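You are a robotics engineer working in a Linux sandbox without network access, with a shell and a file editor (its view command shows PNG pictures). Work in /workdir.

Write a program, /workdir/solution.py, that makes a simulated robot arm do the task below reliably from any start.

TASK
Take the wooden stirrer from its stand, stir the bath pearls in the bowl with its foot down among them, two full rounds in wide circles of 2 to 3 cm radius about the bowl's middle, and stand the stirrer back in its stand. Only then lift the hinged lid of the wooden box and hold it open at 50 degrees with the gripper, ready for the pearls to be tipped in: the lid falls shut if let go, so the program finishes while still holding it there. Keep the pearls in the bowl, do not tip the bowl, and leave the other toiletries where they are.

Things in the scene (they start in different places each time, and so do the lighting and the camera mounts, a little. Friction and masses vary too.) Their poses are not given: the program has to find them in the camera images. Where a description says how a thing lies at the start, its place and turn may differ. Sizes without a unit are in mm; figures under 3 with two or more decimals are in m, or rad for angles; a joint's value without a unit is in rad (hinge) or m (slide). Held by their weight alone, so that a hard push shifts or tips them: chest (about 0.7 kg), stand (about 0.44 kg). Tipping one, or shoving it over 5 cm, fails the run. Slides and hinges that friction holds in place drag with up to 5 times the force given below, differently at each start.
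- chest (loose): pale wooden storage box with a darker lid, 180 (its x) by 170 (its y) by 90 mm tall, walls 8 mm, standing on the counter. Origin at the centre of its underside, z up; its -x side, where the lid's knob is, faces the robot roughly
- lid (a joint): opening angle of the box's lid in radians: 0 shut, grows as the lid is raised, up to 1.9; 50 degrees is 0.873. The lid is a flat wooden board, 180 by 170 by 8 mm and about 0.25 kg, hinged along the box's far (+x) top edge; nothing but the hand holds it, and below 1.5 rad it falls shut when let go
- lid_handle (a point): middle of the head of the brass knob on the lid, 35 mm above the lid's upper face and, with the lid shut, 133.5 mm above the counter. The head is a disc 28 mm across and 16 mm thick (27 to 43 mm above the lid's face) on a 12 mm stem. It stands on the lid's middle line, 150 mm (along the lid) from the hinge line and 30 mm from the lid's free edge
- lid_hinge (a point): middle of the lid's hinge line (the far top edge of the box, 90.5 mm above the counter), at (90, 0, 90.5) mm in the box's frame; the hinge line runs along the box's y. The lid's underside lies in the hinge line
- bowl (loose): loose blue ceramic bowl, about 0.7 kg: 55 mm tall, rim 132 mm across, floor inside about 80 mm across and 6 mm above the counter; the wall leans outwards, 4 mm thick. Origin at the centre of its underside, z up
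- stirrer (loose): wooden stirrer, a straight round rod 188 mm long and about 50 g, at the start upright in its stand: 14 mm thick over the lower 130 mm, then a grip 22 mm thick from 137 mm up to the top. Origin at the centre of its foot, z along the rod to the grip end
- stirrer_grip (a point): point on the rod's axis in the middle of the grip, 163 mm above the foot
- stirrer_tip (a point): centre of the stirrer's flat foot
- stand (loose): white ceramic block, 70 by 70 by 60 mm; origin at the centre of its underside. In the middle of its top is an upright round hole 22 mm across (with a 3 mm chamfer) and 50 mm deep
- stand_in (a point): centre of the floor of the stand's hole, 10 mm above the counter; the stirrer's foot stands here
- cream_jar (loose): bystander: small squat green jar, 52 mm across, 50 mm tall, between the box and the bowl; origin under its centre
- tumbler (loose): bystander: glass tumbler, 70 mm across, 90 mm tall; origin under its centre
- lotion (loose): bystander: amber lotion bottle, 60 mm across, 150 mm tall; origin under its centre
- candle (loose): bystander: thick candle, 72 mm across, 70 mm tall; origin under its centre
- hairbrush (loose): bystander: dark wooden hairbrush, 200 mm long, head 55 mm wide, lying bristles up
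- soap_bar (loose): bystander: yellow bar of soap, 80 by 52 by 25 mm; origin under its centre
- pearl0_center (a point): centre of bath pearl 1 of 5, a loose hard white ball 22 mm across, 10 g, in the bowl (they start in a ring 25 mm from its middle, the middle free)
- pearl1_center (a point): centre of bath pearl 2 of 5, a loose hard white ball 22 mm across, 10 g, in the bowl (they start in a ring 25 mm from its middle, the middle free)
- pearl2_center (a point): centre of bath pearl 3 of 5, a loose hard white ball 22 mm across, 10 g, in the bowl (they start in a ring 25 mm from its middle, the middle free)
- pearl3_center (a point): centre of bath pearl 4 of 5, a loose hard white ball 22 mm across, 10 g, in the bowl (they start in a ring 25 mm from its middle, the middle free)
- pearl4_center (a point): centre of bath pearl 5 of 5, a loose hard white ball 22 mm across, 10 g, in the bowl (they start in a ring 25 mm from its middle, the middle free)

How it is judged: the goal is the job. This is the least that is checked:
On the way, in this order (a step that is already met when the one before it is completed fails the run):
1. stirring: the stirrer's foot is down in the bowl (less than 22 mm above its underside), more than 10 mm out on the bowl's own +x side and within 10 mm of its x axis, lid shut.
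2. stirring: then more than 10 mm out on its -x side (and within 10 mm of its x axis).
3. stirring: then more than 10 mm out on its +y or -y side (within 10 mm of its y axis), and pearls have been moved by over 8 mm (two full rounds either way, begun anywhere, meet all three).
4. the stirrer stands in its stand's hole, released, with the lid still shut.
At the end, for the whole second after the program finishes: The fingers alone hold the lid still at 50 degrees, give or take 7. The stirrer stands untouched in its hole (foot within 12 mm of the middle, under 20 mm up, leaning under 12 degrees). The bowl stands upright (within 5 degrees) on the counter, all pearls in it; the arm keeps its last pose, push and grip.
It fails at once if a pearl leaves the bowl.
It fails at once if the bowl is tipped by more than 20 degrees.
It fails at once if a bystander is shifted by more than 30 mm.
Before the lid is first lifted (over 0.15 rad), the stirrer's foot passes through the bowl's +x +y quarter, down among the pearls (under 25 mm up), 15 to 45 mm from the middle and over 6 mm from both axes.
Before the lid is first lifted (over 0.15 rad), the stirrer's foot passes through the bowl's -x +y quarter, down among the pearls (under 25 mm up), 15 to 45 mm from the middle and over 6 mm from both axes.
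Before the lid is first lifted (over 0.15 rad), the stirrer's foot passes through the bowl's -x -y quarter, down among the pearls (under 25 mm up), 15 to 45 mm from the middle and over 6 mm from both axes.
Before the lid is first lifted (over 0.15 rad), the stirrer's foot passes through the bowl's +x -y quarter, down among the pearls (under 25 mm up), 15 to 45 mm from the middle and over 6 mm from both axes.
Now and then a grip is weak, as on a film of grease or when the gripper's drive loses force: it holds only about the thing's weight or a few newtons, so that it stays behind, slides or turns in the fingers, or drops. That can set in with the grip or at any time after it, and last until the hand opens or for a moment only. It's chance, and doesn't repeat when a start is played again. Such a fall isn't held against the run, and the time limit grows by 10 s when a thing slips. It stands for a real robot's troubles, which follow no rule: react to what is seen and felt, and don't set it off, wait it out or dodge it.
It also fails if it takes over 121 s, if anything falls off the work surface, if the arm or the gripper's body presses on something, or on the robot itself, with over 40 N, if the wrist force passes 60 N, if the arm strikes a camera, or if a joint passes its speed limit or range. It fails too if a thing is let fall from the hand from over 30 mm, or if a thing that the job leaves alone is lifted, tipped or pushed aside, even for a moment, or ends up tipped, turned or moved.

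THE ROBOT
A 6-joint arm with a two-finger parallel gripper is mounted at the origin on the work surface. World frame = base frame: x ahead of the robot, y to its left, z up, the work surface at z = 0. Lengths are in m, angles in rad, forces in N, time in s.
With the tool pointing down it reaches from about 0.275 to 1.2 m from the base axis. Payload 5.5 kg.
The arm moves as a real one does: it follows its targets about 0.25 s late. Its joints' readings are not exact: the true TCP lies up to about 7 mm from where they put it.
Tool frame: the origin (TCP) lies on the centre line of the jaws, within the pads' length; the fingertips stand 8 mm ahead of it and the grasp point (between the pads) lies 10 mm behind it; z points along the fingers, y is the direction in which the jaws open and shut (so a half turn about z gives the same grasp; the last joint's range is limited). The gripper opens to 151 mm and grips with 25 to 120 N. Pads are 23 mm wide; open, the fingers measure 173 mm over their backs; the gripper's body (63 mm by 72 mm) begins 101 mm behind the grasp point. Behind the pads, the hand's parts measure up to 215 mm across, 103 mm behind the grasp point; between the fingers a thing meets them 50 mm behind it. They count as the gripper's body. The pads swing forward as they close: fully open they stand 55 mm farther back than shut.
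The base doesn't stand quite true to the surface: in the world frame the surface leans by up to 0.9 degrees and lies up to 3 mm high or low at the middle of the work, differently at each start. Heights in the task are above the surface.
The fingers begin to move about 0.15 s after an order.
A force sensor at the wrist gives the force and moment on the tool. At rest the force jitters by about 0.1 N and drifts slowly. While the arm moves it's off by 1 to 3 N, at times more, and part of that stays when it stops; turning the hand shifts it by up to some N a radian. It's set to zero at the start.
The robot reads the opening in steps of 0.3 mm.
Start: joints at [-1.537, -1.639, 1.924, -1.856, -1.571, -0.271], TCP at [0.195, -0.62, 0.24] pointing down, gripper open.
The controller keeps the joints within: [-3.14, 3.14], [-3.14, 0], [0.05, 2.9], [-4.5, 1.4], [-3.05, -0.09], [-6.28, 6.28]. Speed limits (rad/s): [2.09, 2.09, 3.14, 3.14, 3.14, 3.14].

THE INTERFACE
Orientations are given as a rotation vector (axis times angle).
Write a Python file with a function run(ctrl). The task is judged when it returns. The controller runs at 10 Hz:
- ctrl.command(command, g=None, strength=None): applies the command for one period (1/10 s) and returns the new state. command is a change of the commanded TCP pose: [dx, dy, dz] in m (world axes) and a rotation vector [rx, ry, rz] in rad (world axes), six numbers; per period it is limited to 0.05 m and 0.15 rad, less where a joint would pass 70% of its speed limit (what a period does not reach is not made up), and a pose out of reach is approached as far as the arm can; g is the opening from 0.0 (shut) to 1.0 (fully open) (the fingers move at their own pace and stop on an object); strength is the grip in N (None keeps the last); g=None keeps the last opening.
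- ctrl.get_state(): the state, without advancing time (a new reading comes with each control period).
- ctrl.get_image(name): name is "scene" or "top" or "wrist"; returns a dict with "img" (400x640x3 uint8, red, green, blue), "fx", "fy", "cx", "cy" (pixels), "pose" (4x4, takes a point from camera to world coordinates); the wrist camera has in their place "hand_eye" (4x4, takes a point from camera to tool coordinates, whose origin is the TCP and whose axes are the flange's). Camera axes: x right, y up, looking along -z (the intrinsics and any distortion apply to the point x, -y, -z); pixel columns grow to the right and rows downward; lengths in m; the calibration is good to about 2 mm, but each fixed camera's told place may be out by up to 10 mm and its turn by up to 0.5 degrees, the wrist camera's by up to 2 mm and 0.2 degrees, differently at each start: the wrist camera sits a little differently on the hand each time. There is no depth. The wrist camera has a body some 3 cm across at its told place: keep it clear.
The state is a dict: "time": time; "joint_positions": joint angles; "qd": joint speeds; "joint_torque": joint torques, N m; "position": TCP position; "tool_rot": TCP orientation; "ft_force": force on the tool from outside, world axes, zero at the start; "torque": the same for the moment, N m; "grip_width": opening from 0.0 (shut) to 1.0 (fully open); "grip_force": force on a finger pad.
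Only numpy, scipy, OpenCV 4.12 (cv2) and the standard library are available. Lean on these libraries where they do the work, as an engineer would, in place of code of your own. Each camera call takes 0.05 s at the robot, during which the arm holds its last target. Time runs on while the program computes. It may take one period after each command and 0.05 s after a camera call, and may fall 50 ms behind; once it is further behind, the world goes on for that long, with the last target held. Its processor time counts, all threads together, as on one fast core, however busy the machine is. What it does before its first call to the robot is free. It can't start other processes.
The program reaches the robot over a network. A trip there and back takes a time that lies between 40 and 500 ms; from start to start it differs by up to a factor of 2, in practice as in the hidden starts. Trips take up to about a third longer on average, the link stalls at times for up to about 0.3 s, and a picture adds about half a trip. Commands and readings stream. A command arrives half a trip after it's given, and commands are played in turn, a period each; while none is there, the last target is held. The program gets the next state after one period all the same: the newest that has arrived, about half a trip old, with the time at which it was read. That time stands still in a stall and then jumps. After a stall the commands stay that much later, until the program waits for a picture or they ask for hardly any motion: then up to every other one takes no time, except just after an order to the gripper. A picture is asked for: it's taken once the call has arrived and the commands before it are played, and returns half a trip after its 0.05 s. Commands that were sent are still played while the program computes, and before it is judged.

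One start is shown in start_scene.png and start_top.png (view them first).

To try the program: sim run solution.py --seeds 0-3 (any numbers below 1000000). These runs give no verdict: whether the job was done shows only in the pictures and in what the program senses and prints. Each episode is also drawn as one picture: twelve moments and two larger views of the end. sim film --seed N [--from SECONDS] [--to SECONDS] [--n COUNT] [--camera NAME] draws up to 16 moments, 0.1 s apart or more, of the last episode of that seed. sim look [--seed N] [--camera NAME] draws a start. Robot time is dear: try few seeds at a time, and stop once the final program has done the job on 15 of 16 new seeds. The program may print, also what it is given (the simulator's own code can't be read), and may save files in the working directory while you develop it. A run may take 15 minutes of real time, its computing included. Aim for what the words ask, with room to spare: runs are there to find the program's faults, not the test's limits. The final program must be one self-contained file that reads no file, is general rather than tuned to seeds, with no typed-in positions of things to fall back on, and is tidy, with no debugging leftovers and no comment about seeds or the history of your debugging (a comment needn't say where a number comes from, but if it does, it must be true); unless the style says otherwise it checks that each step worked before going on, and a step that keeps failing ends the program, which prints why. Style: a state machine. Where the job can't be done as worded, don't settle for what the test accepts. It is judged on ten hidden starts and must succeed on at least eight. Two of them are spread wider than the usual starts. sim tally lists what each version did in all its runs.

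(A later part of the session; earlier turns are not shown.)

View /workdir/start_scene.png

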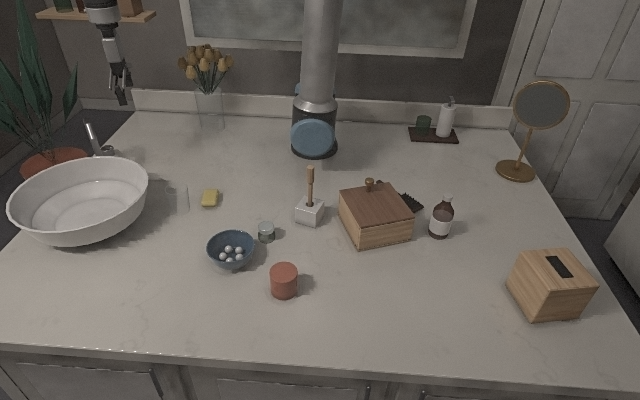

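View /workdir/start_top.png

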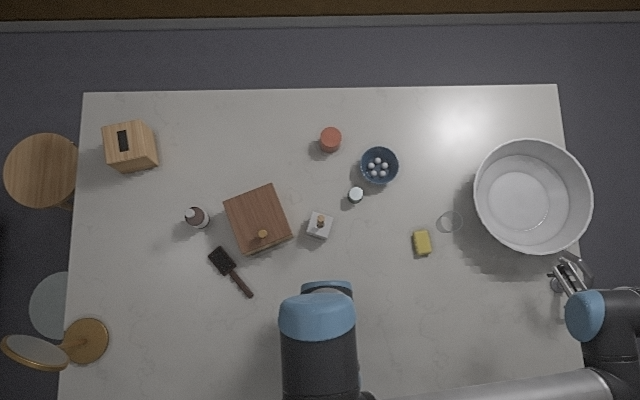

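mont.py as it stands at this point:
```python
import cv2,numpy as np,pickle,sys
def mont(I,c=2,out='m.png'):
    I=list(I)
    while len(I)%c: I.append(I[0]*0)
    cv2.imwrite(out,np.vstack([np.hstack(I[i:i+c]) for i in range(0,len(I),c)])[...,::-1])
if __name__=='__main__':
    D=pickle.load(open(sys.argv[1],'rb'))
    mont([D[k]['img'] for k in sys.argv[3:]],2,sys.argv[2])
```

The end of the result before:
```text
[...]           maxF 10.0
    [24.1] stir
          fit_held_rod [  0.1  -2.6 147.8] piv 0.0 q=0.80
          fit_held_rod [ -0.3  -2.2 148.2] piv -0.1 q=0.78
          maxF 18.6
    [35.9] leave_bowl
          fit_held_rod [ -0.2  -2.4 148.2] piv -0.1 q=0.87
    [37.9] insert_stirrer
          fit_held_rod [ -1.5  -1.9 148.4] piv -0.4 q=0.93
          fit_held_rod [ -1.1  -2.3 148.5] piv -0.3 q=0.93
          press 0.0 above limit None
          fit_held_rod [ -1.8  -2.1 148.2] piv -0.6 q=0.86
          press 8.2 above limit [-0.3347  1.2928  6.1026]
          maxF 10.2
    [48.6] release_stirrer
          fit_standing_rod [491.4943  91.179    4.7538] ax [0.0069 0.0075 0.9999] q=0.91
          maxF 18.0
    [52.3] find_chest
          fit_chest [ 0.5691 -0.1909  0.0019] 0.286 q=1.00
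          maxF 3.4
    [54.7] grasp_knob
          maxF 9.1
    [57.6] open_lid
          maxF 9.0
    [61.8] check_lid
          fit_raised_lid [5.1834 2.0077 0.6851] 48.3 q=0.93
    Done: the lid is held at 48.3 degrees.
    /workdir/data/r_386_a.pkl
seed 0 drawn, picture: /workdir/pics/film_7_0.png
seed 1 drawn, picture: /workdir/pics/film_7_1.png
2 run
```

```bash
cd /workdir; cat > show.py <<'E'
import cv2,numpy as np,pickle,sys
from mont import mont
R=pickle.load(open(sys.argv[1],'rb')); pat=sys.argv[2].split(',') if len(sys.argv)>2 else None
I=[]; best={}
for st,img,P,q in R['dbg']:
    if pat and not any(p in st for p in pat): continue
    k=(id(img),len(P))
    if k not in best or q>best[k][3]: best[k]=(st,img,P,q)
for st,img,P,q in list(best.values())[int(sys.argv[3]) if len(sys.argv)>3 else 0:][:20]:
    p=np.vstack(P); c=(p.min(0)+p.max(0))/2; h=min(max(np.ptp(p,axis=0).max()*0.6,50),300); s=190/h
    J=cv2.warpAffine(img,np.array([[s,0,190-s*c[0]],[0,s,190-s*c[1]]]),(380,380),flags=cv2.INTER_CUBIC)
    for a in P: cv2.polylines(J,[cv2.convexHull(np.round(np.clip((a-c)*s+190,-5e3,5e3)).astype(np.int32))],True,(0,255,0),1)
    cv2.putText(J,f'{st} {q:.2f}',(3,15),0,0.55,(255,255,0)); I.append(J)
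mont(I,5 if len(I)>12 else 4)
E
ls data; python3 show.py data/r_386_a.pkl
python3 - <<'E'
import pickle,numpy as np
np.set_printoptions(precision=2,suppress=True,linewidth=150)
R=pickle.load(open('data/r_386_a.pkl','rb'))
for st,n,im,s in R['shots']: print(st,n,round(s['time'],2),s['position']*1e3,np.abs(s['qd']).max().round(3))
for st,s,f in R['log']:
    if 4<s['time']<13 or st=='stir': print(st,round(s['time'],2),s['position']*1e3,s['ft_force'],s['torque'],round(s['grip_width']*151,1))
E
```

View /workdir/m.png

```bash
cd /workdir; sim film --seed 0 --from 26.5 --to 29.5 --n 16 --camera wrist;  sim film --seed 0 --from 58 --to 76 --n 16 --camera wrist
```

```text
a444_191.pkl
a488_172.pkl
b440_200.pkl
b504_187.pkl
r_386_a.pkl
survey top 0.31 [ 195.06 -620.05  240.01] 0.001
survey scene 0.78 [ 195.05 -620.07  240.02] 0.001
find_bowl wrist 4.95 [622.27 170.58 270.05] 0.01
find_bowl wrist 5.63 [622.62 171.28 270.06] 0.001
find_stirrer wrist 7.31 [470.79 191.13 250.24] 0.015
find_stirrer wrist 7.87 [469.62 191.29 250.03] 0.001
find_stirrer wrist 9.43 [493.48  92.95 225.2 ] 0.012
lift_stirrer wrist 13.2 [494.21  92.9  173.75] 0.005
lift_stirrer wrist 14.61 [495.04  92.86 247.03] 0.058
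enter_bowl wrist 16.5 [648.63 155.36 250.8 ] 0.009
enter_bowl wrist 17.2 [649.24 155.62 250.78] 0.001
enter_bowl wrist 19.35 [650.86 155.72 182.37] 0.001
stir wrist 30.47 [630.33 173.17 156.85] 0.036
stir wrist 35.12 [626.07 166.91 156.86] 0.034
leave_bowl wrist 37.11 [641.23 145.21 168.47] 0.004
insert_stirrer wrist 39.38 [500.8   93.14 253.25] 0.114
insert_stirrer wrist 41.42 [492.9   90.49 210.96] 0.001
insert_stirrer wrist 45.55 [492.89  90.51 195.95] 0.001
release_stirrer wrist 51.63 [483.03 132.06 250.  ] 0.014
release_stirrer wrist 52.26 [482.79 132.9  250.01] 0.001
find_chest wrist 54.67 [ 533.35 -170.42  279.92] 0.013
check_lid wrist 62.66 [ 587.46 -186.11  229.49] 0.003
find_bowl 4.06 [567.71  62.8  273.55] [1.53 2.01 0.1 ] [ 0.13 -0.07  0.01] 150.9
find_bowl 4.16 [581.92  90.35 272.81] [1.4  1.48 0.78] [ 0.15 -0.09  0.01] 150.9
find_bowl 4.27 [594.99 115.95 272.02] [2.03 0.83 0.23] [ 0.16 -0.09  0.02] 150.9
find_bowl 4.38 [605.43 136.54 271.36] [1.39 1.04 1.54] [ 0.17 -0.1   0.01] 150.9
find_bowl 4.46 [611.56 148.78 270.9 ] [0.65 1.45 0.23] [ 0.19 -0.1   0.01] 150.9
find_bowl 5.04 [622.44 170.94 270.04] [0.17 0.48 0.33] [ 0.03 -0.02  0.01] 150.9
find_bowl 5.16 [622.54 171.13 270.03] [0.33 0.36 0.28] [ 0.04 -0.03  0.01] 150.9
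find_stirrer 5.72 [622.59 171.28 270.01] [0.23 0.56 0.45] [ 0.02 -0.02  0.01] 150.9
find_stirrer 5.84 [622.61 171.3  270.03] [0.41 0.43 0.39] [ 0.03 -0.04  0.01] 150.9
find_stirrer 5.93 [622.61 171.27 270.03] [0.3  0.46 0.3 ] [ 0.02 -0.03  0.01] 150.9
find_stirrer 6.04 [622.5  171.29 270.01] [0.63 0.32 0.54] [ 0.02 -0.08  0.01] 150.9
find_stirrer 6.14 [620.97 171.47 269.8 ] [1.16 0.87 0.27] [ 0.01 -0.16  0.  ] 150.9
find_stirrer 6.24 [615.52 172.18 269.12] [1.11 1.28 0.81] [ 0.   -0.21  0.01] 150.9
find_stirrer 6.33 [606.66 173.34 267.99] [ 0.68  0.36 -0.82] [-0.   -0.21  0.01] 150.9
find_stirrer 6.42 [592.33 175.29 266.37] [1.42 1.29 0.82] [ 0.   -0.17  0.01] 150.9
find_stirrer 6.55 [564.59 179.02 263.11] [0.4  2.22 0.98] [ 0.02 -0.09  0.02] 150.9
find_stirrer 6.65 [541.25 182.18 260.31] [ 0.18 -0.43 -0.02] [ 0.03 -0.    0.01] 150.9
find_stirrer 6.73 [522.22 184.69 257.87] [-0.68 -1.32  1.16] [0.04 0.1  0.01] 150.9
find_stirrer 6.78 [511.71 186.07 256.48] [-1.8   1.55 -0.77] [0.05 0.09 0.01] 150.9
find_stirrer 7.43 [470.07 191.22 250.12] [0.14 0.47 0.23] [ 0.03 -0.02  0.  ] 150.9
find_stirrer 8.03 [469.61 191.28 250.03] [0.01 0.57 0.15] [ 0.03 -0.02  0.01] 150.9
find_stirrer 8.12 [469.61 191.28 250.01] [0.26 0.44 0.2 ] [ 0.02 -0.02  0.  ] 150.9
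find_stirrer 8.2 [469.61 191.28 250.03] [0.17 0.55 0.18] [ 0.03 -0.02  0.01] 150.9
find_stirrer 8.33 [469.77 190.64 249.88] [-0.04  0.62  0.34] [ 0.08 -0.01  0.01] 150.9
find_stirrer 8.43 [470.39 188.29 249.32] [-0.05  1.48  0.4 ] [0.17 0.02 0.  ] 150.9
find_stirrer 8.53 [472.15 181.43 247.6 ] [-0.5   1.88 -0.15] [0.2  0.03 0.02] 150.9
find_stirrer 8.62 [475.37 169.15 244.49] [0.27 2.83 0.06] [0.17 0.01 0.01] 150.9
find_stirrer 8.72 [479.59 152.67 240.28] [ 0.29  0.86 -0.55] [ 0.09 -0.01  0.02] 150.9
find_stirrer 8.81 [483.44 137.55 236.45] [ 1.09 -0.22 -0.11] [-0.01 -0.04  0.01] 150.9
find_stirrer 8.92 [487.75 119.46 231.82] [-1.14  0.24 -0.85] [-0.13 -0.06  0.01] 150.9
grasp_stirrer 9.53 [493.57  92.54 225.11] [ 0.06  0.8  -0.03] [ 0.02 -0.02  0.01] 150.9
grasp_stirrer 9.62 [493.6   92.38 225.05] [0.19 0.95 0.17] [ 0.02 -0.03  0.01] 150.9
grasp_stirrer 9.72 [493.62  92.28 225.03] [0.35 0.87 0.2 ] [ 0.02 -0.02  0.02] 150.9
grasp_stirrer 9.81 [493.64  92.22 225.03] [0.25 0.85 0.25] [ 0.02 -0.02  0.01] 150.9
grasp_stirrer 9.88 [493.64  92.23 225.04] [0.17 0.85 0.25] [ 0.02 -0.03  0.02] 145.6
grasp_stirrer 10.0 [493.68  92.3  224.73] [0.25 0.89 0.07] [ 0.02 -0.01  0.02] 131.0
grasp_stirrer 10.1 [493.78  92.42 223.84] [0.58 0.72 0.15] [ 0.02 -0.03  0.01] 114.5
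grasp_stirrer 10.18 [493.87  92.58 222.93] [0.51 0.86 0.65] [ 0.02 -0.03  0.01] 98.3
grasp_stirrer 10.32 [493.99  92.75 221.73] [0.69 0.26 0.11] [ 0.02 -0.03  0.01] 72.6
grasp_stirrer 10.43 [494.09  92.8  220.54] [0.42 0.51 0.6 ] [ 0.02 -0.03  0.01] 56.7
grasp_stirrer 10.53 [494.18  92.85 217.7 ] [0.4  0.25 0.64] [ 0.03 -0.02  0.02] 50.0
grasp_stirrer 10.61 [494.24  92.85 213.53] [ 1.22  0.5  -0.04] [ 0.02 -0.02  0.02] 50.0
grasp_stirrer 10.71 [494.28  92.85 206.45] [0.18 0.11 1.13] [ 0.01 -0.02  0.01] 50.0
grasp_stirrer 10.82 [494.33  92.85 196.93] [-0.53  1.58  0.24] [ 0.02 -0.02  0.02] 50.0
grasp_stirrer 10.92 [494.33  92.85 187.2 ] [0.71 1.16 0.63] [ 0.02 -0.01  0.01] 50.0
grasp_stirrer 11.03 [494.26  92.85 176.06] [-0.27  0.23  0.53] [ 0.03 -0.02  0.02] 50.0
grasp_stirrer 11.11 [494.18  92.86 169.84] [-0.17  0.5  -0.17] [ 0.03 -0.02  0.01] 50.0
grasp_stirrer 11.2 [494.09  92.88 164.07] [-0.01  0.67  0.15] [ 0.02 -0.02  0.  ] 50.0
grasp_stirrer 11.32 [494.04  92.9  159.42] [ 0.2   1.01 -0.28] [ 0.02 -0.02  0.01] 50.0
grasp_stirrer 11.43 [494.03  92.9  157.56] [ 0.13  0.28 -0.33] [ 0.03 -0.03  0.01] 50.0
grasp_stirrer 11.53 [494.04  92.89 156.82] [ 0.56  0.22 -0.18] [ 0.02 -0.02  0.01] 43.6
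grasp_stirrer 11.62 [494.06  92.9  156.44] [ 0.26  0.47 -0.12] [ 0.02 -0.02  0.01] 29.1
grasp_stirrer 11.72 [494.52  92.89 156.71] [-0.    0.73  5.76] [0.27 0.15 0.01] 19.3
grasp_stirrer 11.82 [494.58  92.87 156.71] [0.01 0.95 6.61] [0.34 0.18 0.01] 19.3
grasp_stirrer 11.91 [494.59  92.86 156.68] [-0.06  1.03  6.97] [ 0.34  0.19 -0.  ] 19.3
lift_stirrer 11.98 [494.59  92.88 156.68] [0.03 0.9  6.94] [0.35 0.2  0.  ] 19.3
lift_stirrer 12.09 [494.63  92.86 156.69] [0.02 0.9  7.12] [0.35 0.21 0.  ] 19.3
lift_stirrer 12.17 [494.61  92.87 156.68] [-0.14  0.89  7.07] [0.35 0.21 0.01] 19.3
lift_stirrer 12.32 [494.59  92.87 156.69] [-0.    0.84  6.08] [0.33 0.18 0.01] 19.3
lift_stirrer 12.42 [494.22  92.92 156.91] [ 0.15  0.06 -0.53] [ 0.01 -0.01  0.01] 19.3
lift_stirrer 12.53 [493.97  92.91 158.66] [-0.05  0.6  -0.19] [ 0.02 -0.02  0.01] 19.3
lift_stirrer 12.62 [494.04  92.9  162.09] [ 0.18  0.77 -0.34] [ 0.03 -0.02  0.01] 19.3
lift_stirrer 12.73 [494.17  92.9  166.51] [-0.05  0.2   0.38] [ 0.02 -0.02  0.01] 19.3
stir 24.18 [651.79 155.72 151.15] [-0.99  0.86 14.15] [0.1  0.61 0.01] 19.3
stir 24.27 [652.01 155.72 151.08] [-1.24  0.8  16.95] [0.12 0.76 0.02] 19.3
stir 24.34 [652.18 155.72 151.06] [-1.37  0.63 18.58] [0.13 0.85 0.02] 19.3
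stir 24.43 [652.11 155.71 151.16] [-1.17  0.69 14.03] [0.11 0.79 0.01] 19.3
stir 24.57 [651.1  155.71 151.57] [ 0.17  0.55 -0.92] [0.03 0.04 0.01] 19.3
stir 24.67 [650.87 155.72 152.66] [ 0.35  1.02 -0.72] [0.02 0.03 0.01] 19.3
stir 24.77 [650.91 155.72 154.31] [ 0.77  0.63 -0.69] [0.02 0.03 0.01] 19.3
stir 24.88 [651.41 155.93 155.6 ] [ 0.1   0.34 -0.29] [0.01 0.03 0.01] 19.3
stir 24.97 [652.29 156.38 156.2 ] [ 0.53  0.36 -0.99] [0.01 0.02 0.02] 19.3
stir 25.07 [653.39 157.26 156.53] [ 0.52  0.29 -0.47] [-0.    0.02  0.02] 19.3
stir 25.15 [654.3  158.3  156.65] [ 0.83  0.73 -0.36] [0.01 0.01 0.01] 19.3
stir 25.27 [655.35 160.41 156.78] [ 0.62  0.83 -0.18] [0.01 0.   0.01] 19.3
stir 25.33 [655.62 161.56 156.77] [ 0.36  0.76 -0.34] [ 0.01 -0.01  0.01] 19.3
stir 25.46 [655.71 164.33 156.79] [ 0.29  0.37 -0.57] [0.02 0.   0.02] 19.3
stir 25.55 [655.25 166.51 156.81] [ 0.67  0.14 -1.3 ] [ 0.03 -0.    0.01] 19.3
stir 25.65 [654.16 168.87 156.81] [ 0.32  0.55 -0.78] [0.03 0.   0.01] 19.3
stir 25.77 [651.95 171.7  156.81] [ 0.31  1.04 -0.56] [ 0.03 -0.01  0.01] 19.3
stir 25.87 [649.75 173.5  156.82] [ 0.68  1.14 -0.62] [ 0.04 -0.    0.02] 19.3
stir 25.98 [646.29 175.29 156.81] [ 0.45  0.77 -0.55] [0.04 0.01 0.01] 19.3
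stir 26.06 [643.75 176.06 156.83] [ 1.8   0.22 -0.55] [0.05 0.01 0.  ] 19.3
stir 26.16 [640.02 176.57 156.84] [ 0.06  0.44 -0.82] [0.07 0.02 0.  ] 19.3
stir 26.24 [636.92 176.21 156.81] [ 1.04  0.78 -0.93] [ 0.06 -0.03  0.02] 19.3
stir 26.38 [632.71 174.11 157.05] [ 1.4   0.64 -0.76] [-0.09 -0.59  0.01] 19.3
stir 26.48 [629.78 171.63 156.98] [ 1.2   0.97 -0.96] [-0.09 -0.49  0.01] 19.3
stir 26.56 [627.83 169.08 157.01] [ 0.99  0.06 -0.93] [-0.15 -0.61  0.01] 19.3
stir 26.67 [625.84 165.35 157.01] [ 1.18  0.37 -0.21] [-0.16 -0.56  0.  ] 19.3
stir 26.78 [624.38 161.   156.94] [ 0.71  0.28 -0.04] [-0.13 -0.33  0.  ] 19.3
stir 26.8 [624.23 160.36 156.93] [ 0.25 -0.03  0.09] [-0.1  -0.27  0.  ] 19.3
stir 26.98 [623.72 153.52 156.81] [-0.3   0.92 -0.39] [0.02 0.04 0.02] 19.3
stir 27.05 [624.16 150.59 156.82] [-0.1   1.33 -0.09] [0.02 0.04 0.02] 19.3
stir 27.18 [625.65 145.91 156.84] [ 0.37  1.58 -0.44] [ 0.53 -0.11  0.02] 19.3
stir 27.27 [627.38 142.78 156.91] [ 0.25  1.5  -0.26] [ 0.5  -0.1   0.02] 19.3
stir 27.38 [629.89 139.32 156.88] [ 0.11  2.07 -0.04] [ 0.61 -0.13  0.02] 19.3
stir 27.46 [632.23 136.97 156.91] [-0.05  1.88 -0.99] [ 0.61 -0.16  0.01] 19.3
stir 27.57 [635.67 134.39 156.94] [ 0.42  1.67 -0.21] [ 0.6  -0.21  0.01] 19.3
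stir 27.67 [639.19 132.58 156.93] [0.86 0.99 0.19] [ 0.45 -0.19  0.02] 19.3
stir 27.74 [641.97 131.53 156.91] [-0.17  0.75 -0.21] [ 0.13 -0.04  0.01] 19.3
stir 27.88 [646.93 130.66 156.77] [-1.19  1.56 -0.61] [0.52 0.63 0.02] 19.3
stir 27.96 [650.26 130.64 156.76] [-0.55  1.31  0.28] [0.34 0.41 0.02] 19.3
stir 28.06 [654.17 131.19 156.76] [-0.76  1.27 -0.35] [0.42 0.47 0.02] 19.3
stir 28.17 [658.29 132.43 156.78] [-0.58  1.83 -0.39] [0.47 0.47 0.01] 19.3
stir 28.27 [661.82 134.19 156.75] [-0.54  0.84 -0.27] [0.47 0.43 0.01] 19.3
stir 28.35 [664.56 136.11 156.77] [ 0.38  0.86 -0.44] [0.43 0.33 0.01] 19.3
stir 28.46 [667.74 138.97 156.82] [ 0.45  0.18 -0.35] [0.02 0.01 0.01] 19.3
stir 28.57 [670.3  142.35 156.8 ] [-0.13 -0.17 -0.69] [-0.06  0.08  0.01] 19.3
stir 28.64 [671.77 144.99 156.82] [ 0.29 -0.61 -0.54] [ 0.02 -0.    0.01] 19.3
stir 28.77 [673.5  149.97 156.82] [0.71 0.03 0.1 ] [-0.17  0.04  0.  ] 19.3
stir 28.86 [674.01 153.23 156.79] [ 0.54  0.68 -0.06] [ 0.03 -0.01  0.01] 19.3
stir 28.96 [674.11 157.2  156.81] [ 0.58  0.22 -0.61] [0.03 0.01 0.01] 19.3
stir 29.07 [673.48 161.5  156.81] [ 0.99  0.76 -0.91] [ 0.03 -0.01  0.02] 19.3
stir 29.18 [672.15 165.58 156.83] [ 0.11  0.83 -0.55] [0.03 0.   0.02] 19.3
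stir 29.27 [670.32 169.1  156.81] [ 0.01  0.62 -0.54] [0.03 0.   0.01] 19.3
stir 29.37 [668.19 172.03 156.83] [ 0.35  1.1  -0.41] [ 0.04 -0.01  0.01] 19.3
stir 29.48 [665.16 175.07 156.85] [ 0.38  0.8  -0.56] [ 0.   -0.06  0.02] 19.3
stir 29.55 [662.76 176.86 156.83] [ 0.94  0.83 -0.47] [ 0.02 -0.06  0.01] 19.3
stir 29.68 [658.36 179.15 156.82] [ 1.06  0.9  -0.76] [0.06 0.01 0.03] 19.3
stir 29.77 [654.92 180.26 156.85] [-0.08  0.74 -0.66] [ 0.09 -0.11  0.  ] 19.3
stir 29.88 [650.69 180.91 156.87] [ 0.51  0.91 -0.23] [ 0.06 -0.04  0.01] 19.3
stir 29.97 [647.05 180.89 156.86] [ 1.1   1.23 -0.16] [ 0.07 -0.07  0.01] 19.3
stir 30.55 [629.21 172.21 156.84] [ 0.49  0.98 -0.58] [0.02 0.02 0.02] 19.3
stir 30.68 [628.38 171.5  156.82] [ 0.48  1.02 -0.55] [0.02 0.03 0.02] 19.3
stir 30.73 [628.21 171.31 156.83] [ 0.33  1.16 -0.64] [0.02 0.03 0.03] 19.3
stir 30.87 [627.71 170.7  156.83] [ 0.52  0.94 -0.41] [ 0.12 -0.06  0.02] 19.3
stir 30.97 [626.76 168.99 156.85] [ 1.14  0.95 -1.02] [ 0.16 -0.1   0.02] 19.3
stir 31.06 [625.64 166.64 156.83] [ 0.35  1.17 -0.85] [ 0.19 -0.08  0.01] 19.3
stir 31.18 [624.44 162.89 156.85] [ 0.23  1.04 -0.29] [ 0.09 -0.06  0.01] 19.3
stir 31.21 [624.15 161.76 156.86] [ 0.09  1.39 -0.65] [ 0.1  -0.01  0.01] 19.3
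stir 31.37 [623.6  155.98 156.89] [0.98 1.49 0.64] [ 0.32 -0.4   0.01] 19.3
stir 31.43 [623.84 153.45 156.98] [1.08 1.31 1.09] [ 0.44 -0.55  0.01] 19.3
stir 31.57 [624.85 148.35 156.93] [ 0.92  1.28 -0.11] [ 0.31 -0.42  0.01] 19.3
stir 31.64 [625.91 145.61 156.95] [ 1.23  1.23 -0.41] [ 0.37 -0.43  0.01] 19.3
stir 31.77 [628.31 141.29 156.93] [ 0.61  0.51 -0.54] [ 0.12 -0.2   0.02] 19.3
stir 31.87 [630.74 138.21 156.87] [0.05 0.54 0.05] [0.02 0.01 0.01] 19.3
stir 31.96 [633.4  135.8  156.82] [-0.08  1.14 -0.71] [0.   0.03 0.02] 19.3
stir 32.05 [636.43 133.78 156.83] [ 0.06  0.53 -0.67] [0.01 0.03 0.02] 19.3
stir 32.16 [640.33 131.99 156.84] [-0.01  0.44 -0.79] [0.   0.02 0.01] 19.3
stir 32.23 [642.8  131.19 156.82] [-0.48 -0.03 -0.84] [-0.01  0.01  0.01] 19.3
stir 32.37 [648.04 130.44 156.84] [ 0.    1.1  -0.55] [0.01 0.02 0.01] 19.3
stir 32.47 [651.85 130.62 156.85] [-0.07  0.5  -0.25] [-0.    0.01  0.01] 19.3
stir 32.57 [655.67 131.34 156.86] [ 0.15  0.19 -0.65] [-0.01  0.02  0.01] 19.3
stir 32.65 [658.73 132.46 156.83] [-0.5   0.76 -0.58] [0.37 0.44 0.02] 19.3
stir 32.76 [662.4  134.56 156.75] [-1.47  1.4   0.64] [0.42 0.42 0.01] 19.3
stir 32.87 [665.83 137.16 156.76] [-0.21  1.37  0.41] [0.38 0.31 0.01] 19.3
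stir 32.97 [668.48 139.93 156.75] [-2.08 -0.18  0.85] [-0.35  0.96  0.01] 19.3
stir 33.08 [670.9  143.49 156.74] [-1.17 -0.36 -0.07] [-0.14  0.38  0.  ] 19.3
stir 33.17 [672.38 146.8  156.72] [-1.62  0.35  0.03] [-0.26  0.71  0.  ] 19.3
stir 33.27 [673.49 150.59 156.74] [0.25 0.02 0.39] [-0.16  0.52  0.01] 19.3
stir 33.37 [673.96 154.55 156.73] [-1.16  0.02 -0.43] [-0.16  0.65 -0.  ] 19.3
stir 33.47 [673.82 158.53 156.7 ] [-0.5   0.61 -0.35] [-0.09  0.55  0.01] 19.3
stir 33.57 [673.13 162.45 156.74] [-0.83  1.11 -0.66] [0.01 0.23 0.01] 19.3
stir 33.66 [671.99 165.88 156.79] [ 0.56  1.14 -0.22] [ 0.04 -0.    0.01] 19.3
stir 33.73 [670.83 168.25 156.81] [ 0.29  0.8  -0.55] [0.03 0.   0.01] 19.3
stir 33.85 [667.96 172.28 156.8 ] [ 0.81  0.84 -0.26] [0.04 0.   0.01] 19.3
stir 33.97 [664.61 175.5  156.8 ] [ 0.8   0.07 -0.69] [0.04 0.   0.02] 19.3
stir 34.06 [661.6  177.55 156.79] [ 0.6   0.35 -0.4 ] [0.04 0.01 0.01] 19.3
stir 34.15 [658.34 179.15 156.81] [ 0.38  0.64 -0.67] [0.04 0.01 0.01] 19.3
stir 34.24 [654.89 180.27 156.84] [0.04 0.48 0.05] [0.04 0.01 0.01] 19.3
stir 34.35 [650.63 180.92 156.83] [ 0.41 -0.14 -0.51] [0.04 0.01 0.01] 19.3
stir 34.47 [646.03 180.75 156.83] [ 0.08  0.23 -0.53] [0.04 0.02 0.  ] 19.3
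stir 34.54 [643.11 180.29 156.86] [ 0.75  1.17 -0.09] [0.05 0.02 0.02] 19.3
stir 34.67 [638.13 178.55 156.87] [ 0.12  0.38 -0.33] [0.05 0.03 0.01] 19.3
stir 35.23 [625.04 165.24 156.83] [-0.26  0.67 -0.23] [0.   0.03 0.01] 19.3
stir 35.33 [624.56 164.47 156.81] [ 0.25  0.52 -0.35] [0.02 0.03 0.02] 19.3
stir 35.42 [624.38 164.15 156.83] [ 0.16  0.91 -0.36] [0.01 0.02 0.01] 19.3
stir 35.53 [624.3  163.48 156.83] [ 0.37  0.66 -0.34] [0.08 0.02 0.02] 19.3
stir 35.64 [624.64 161.42 156.82] [ 0.34  0.69 -0.27] [0.06 0.03 0.  ] 19.3
stir 35.73 [625.37 158.87 156.8 ] [-0.02  0.54 -0.33] [0.03 0.03 0.01] 19.3
stir 35.83 [626.69 155.81 156.82] [ 0.02  1.28 -0.5 ] [0.02 0.03 0.02] 19.3
stir 35.88 [627.52 154.34 156.83] [-0.04  1.   -0.36] [0.08 0.05 0.01] 19.3
```

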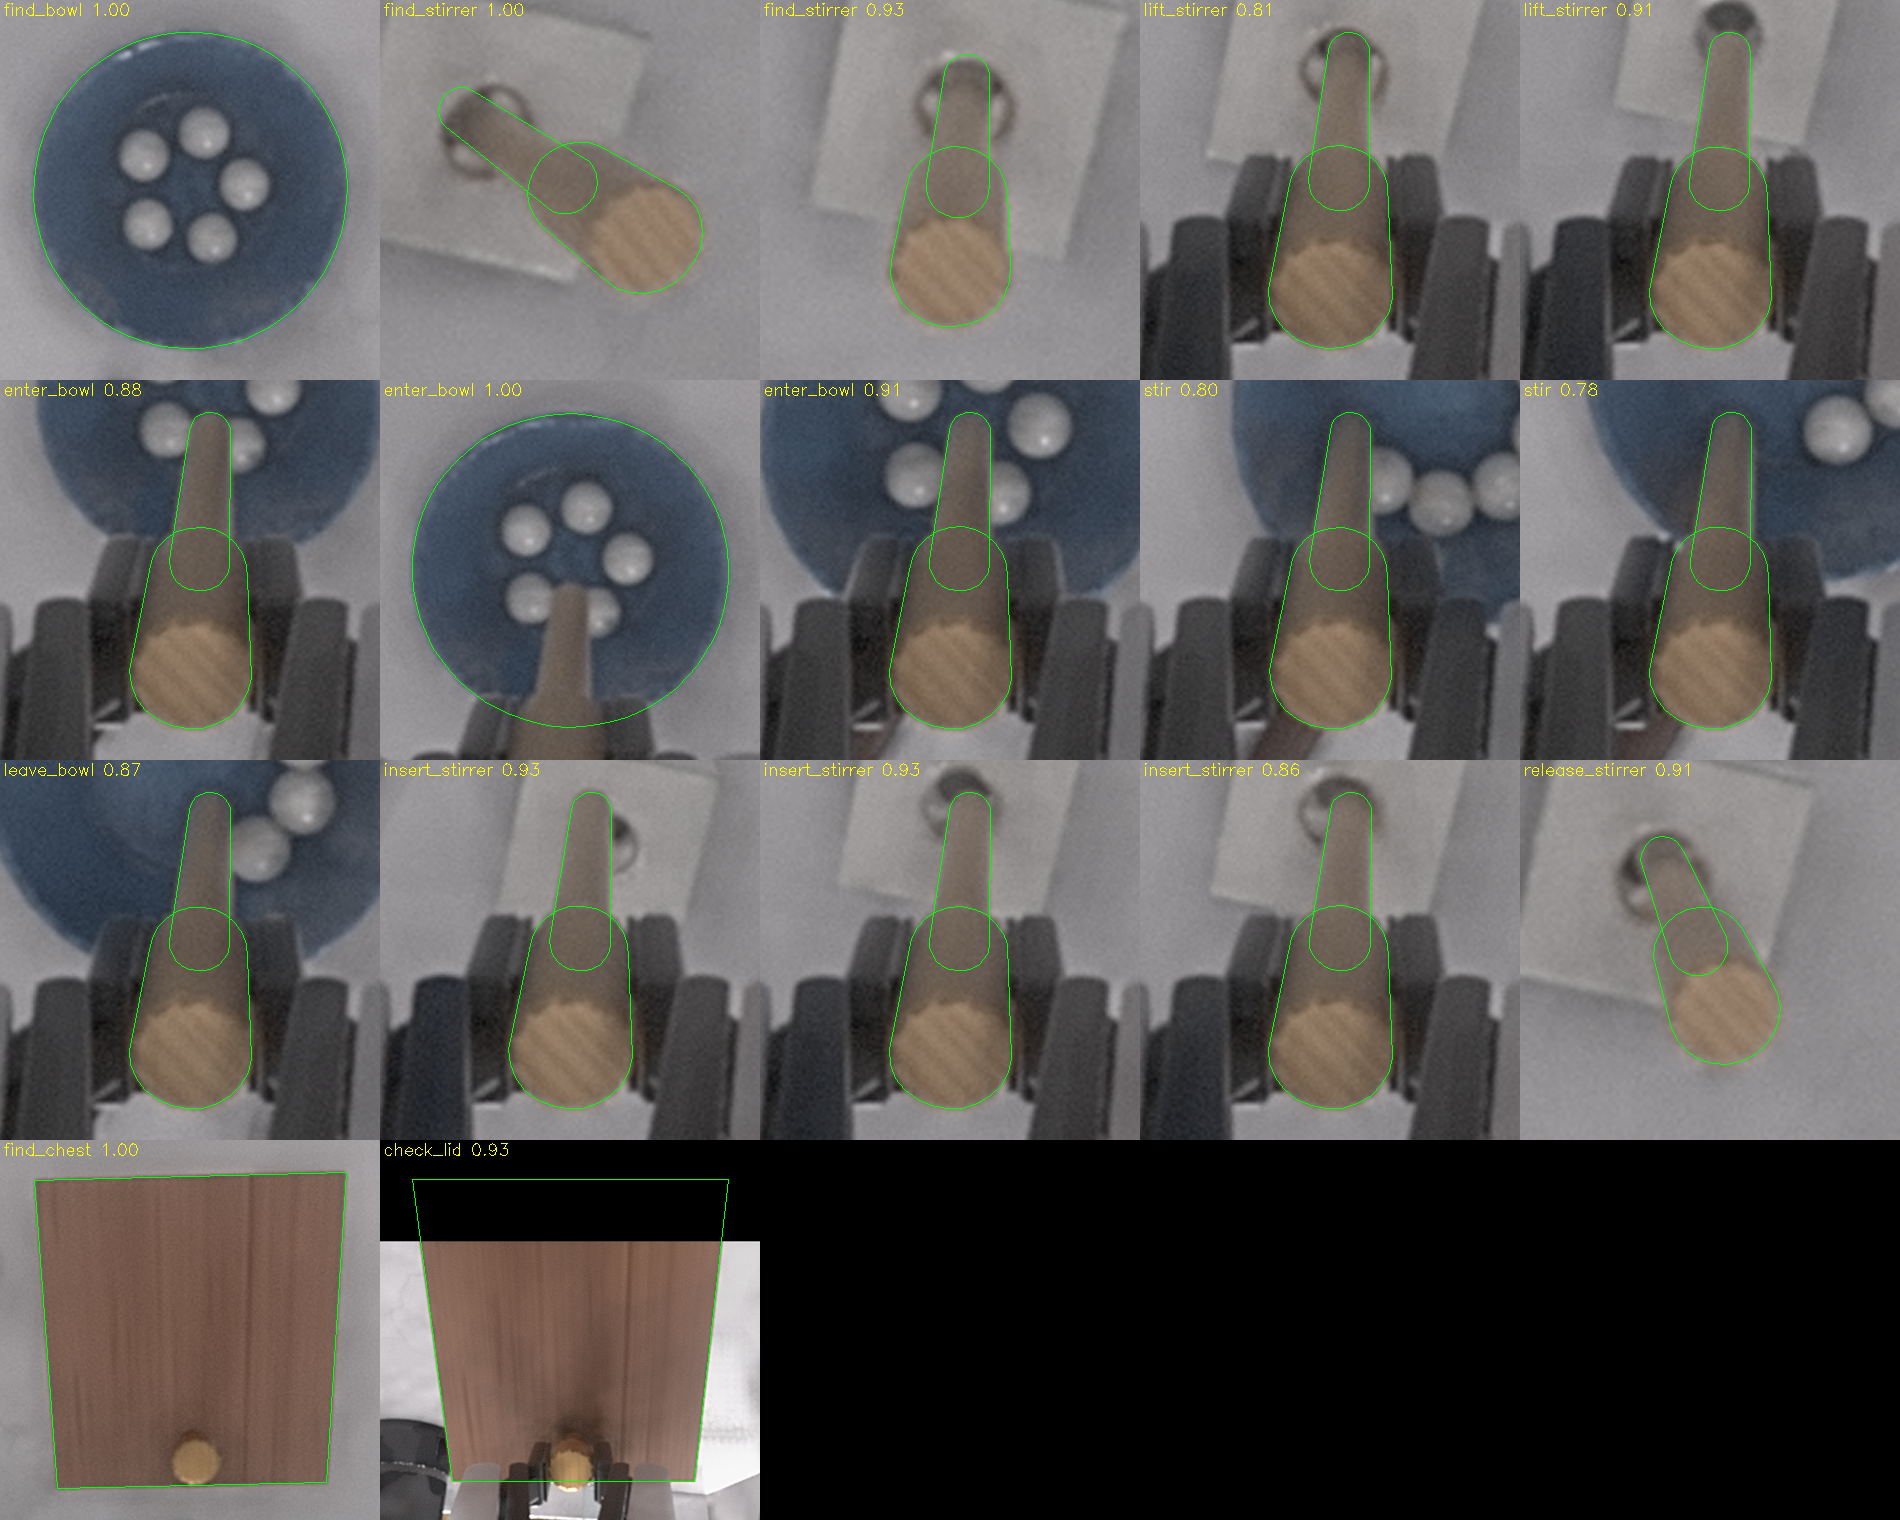

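```text
picture: /workdir/pics/part_0_0.png
picture: /workdir/pics/part_1_0.png
```

View /workdir/pics/part_0_0.png

View /workdir/pics/part_1_0.png

View /workdir/pics/film_7_0.png

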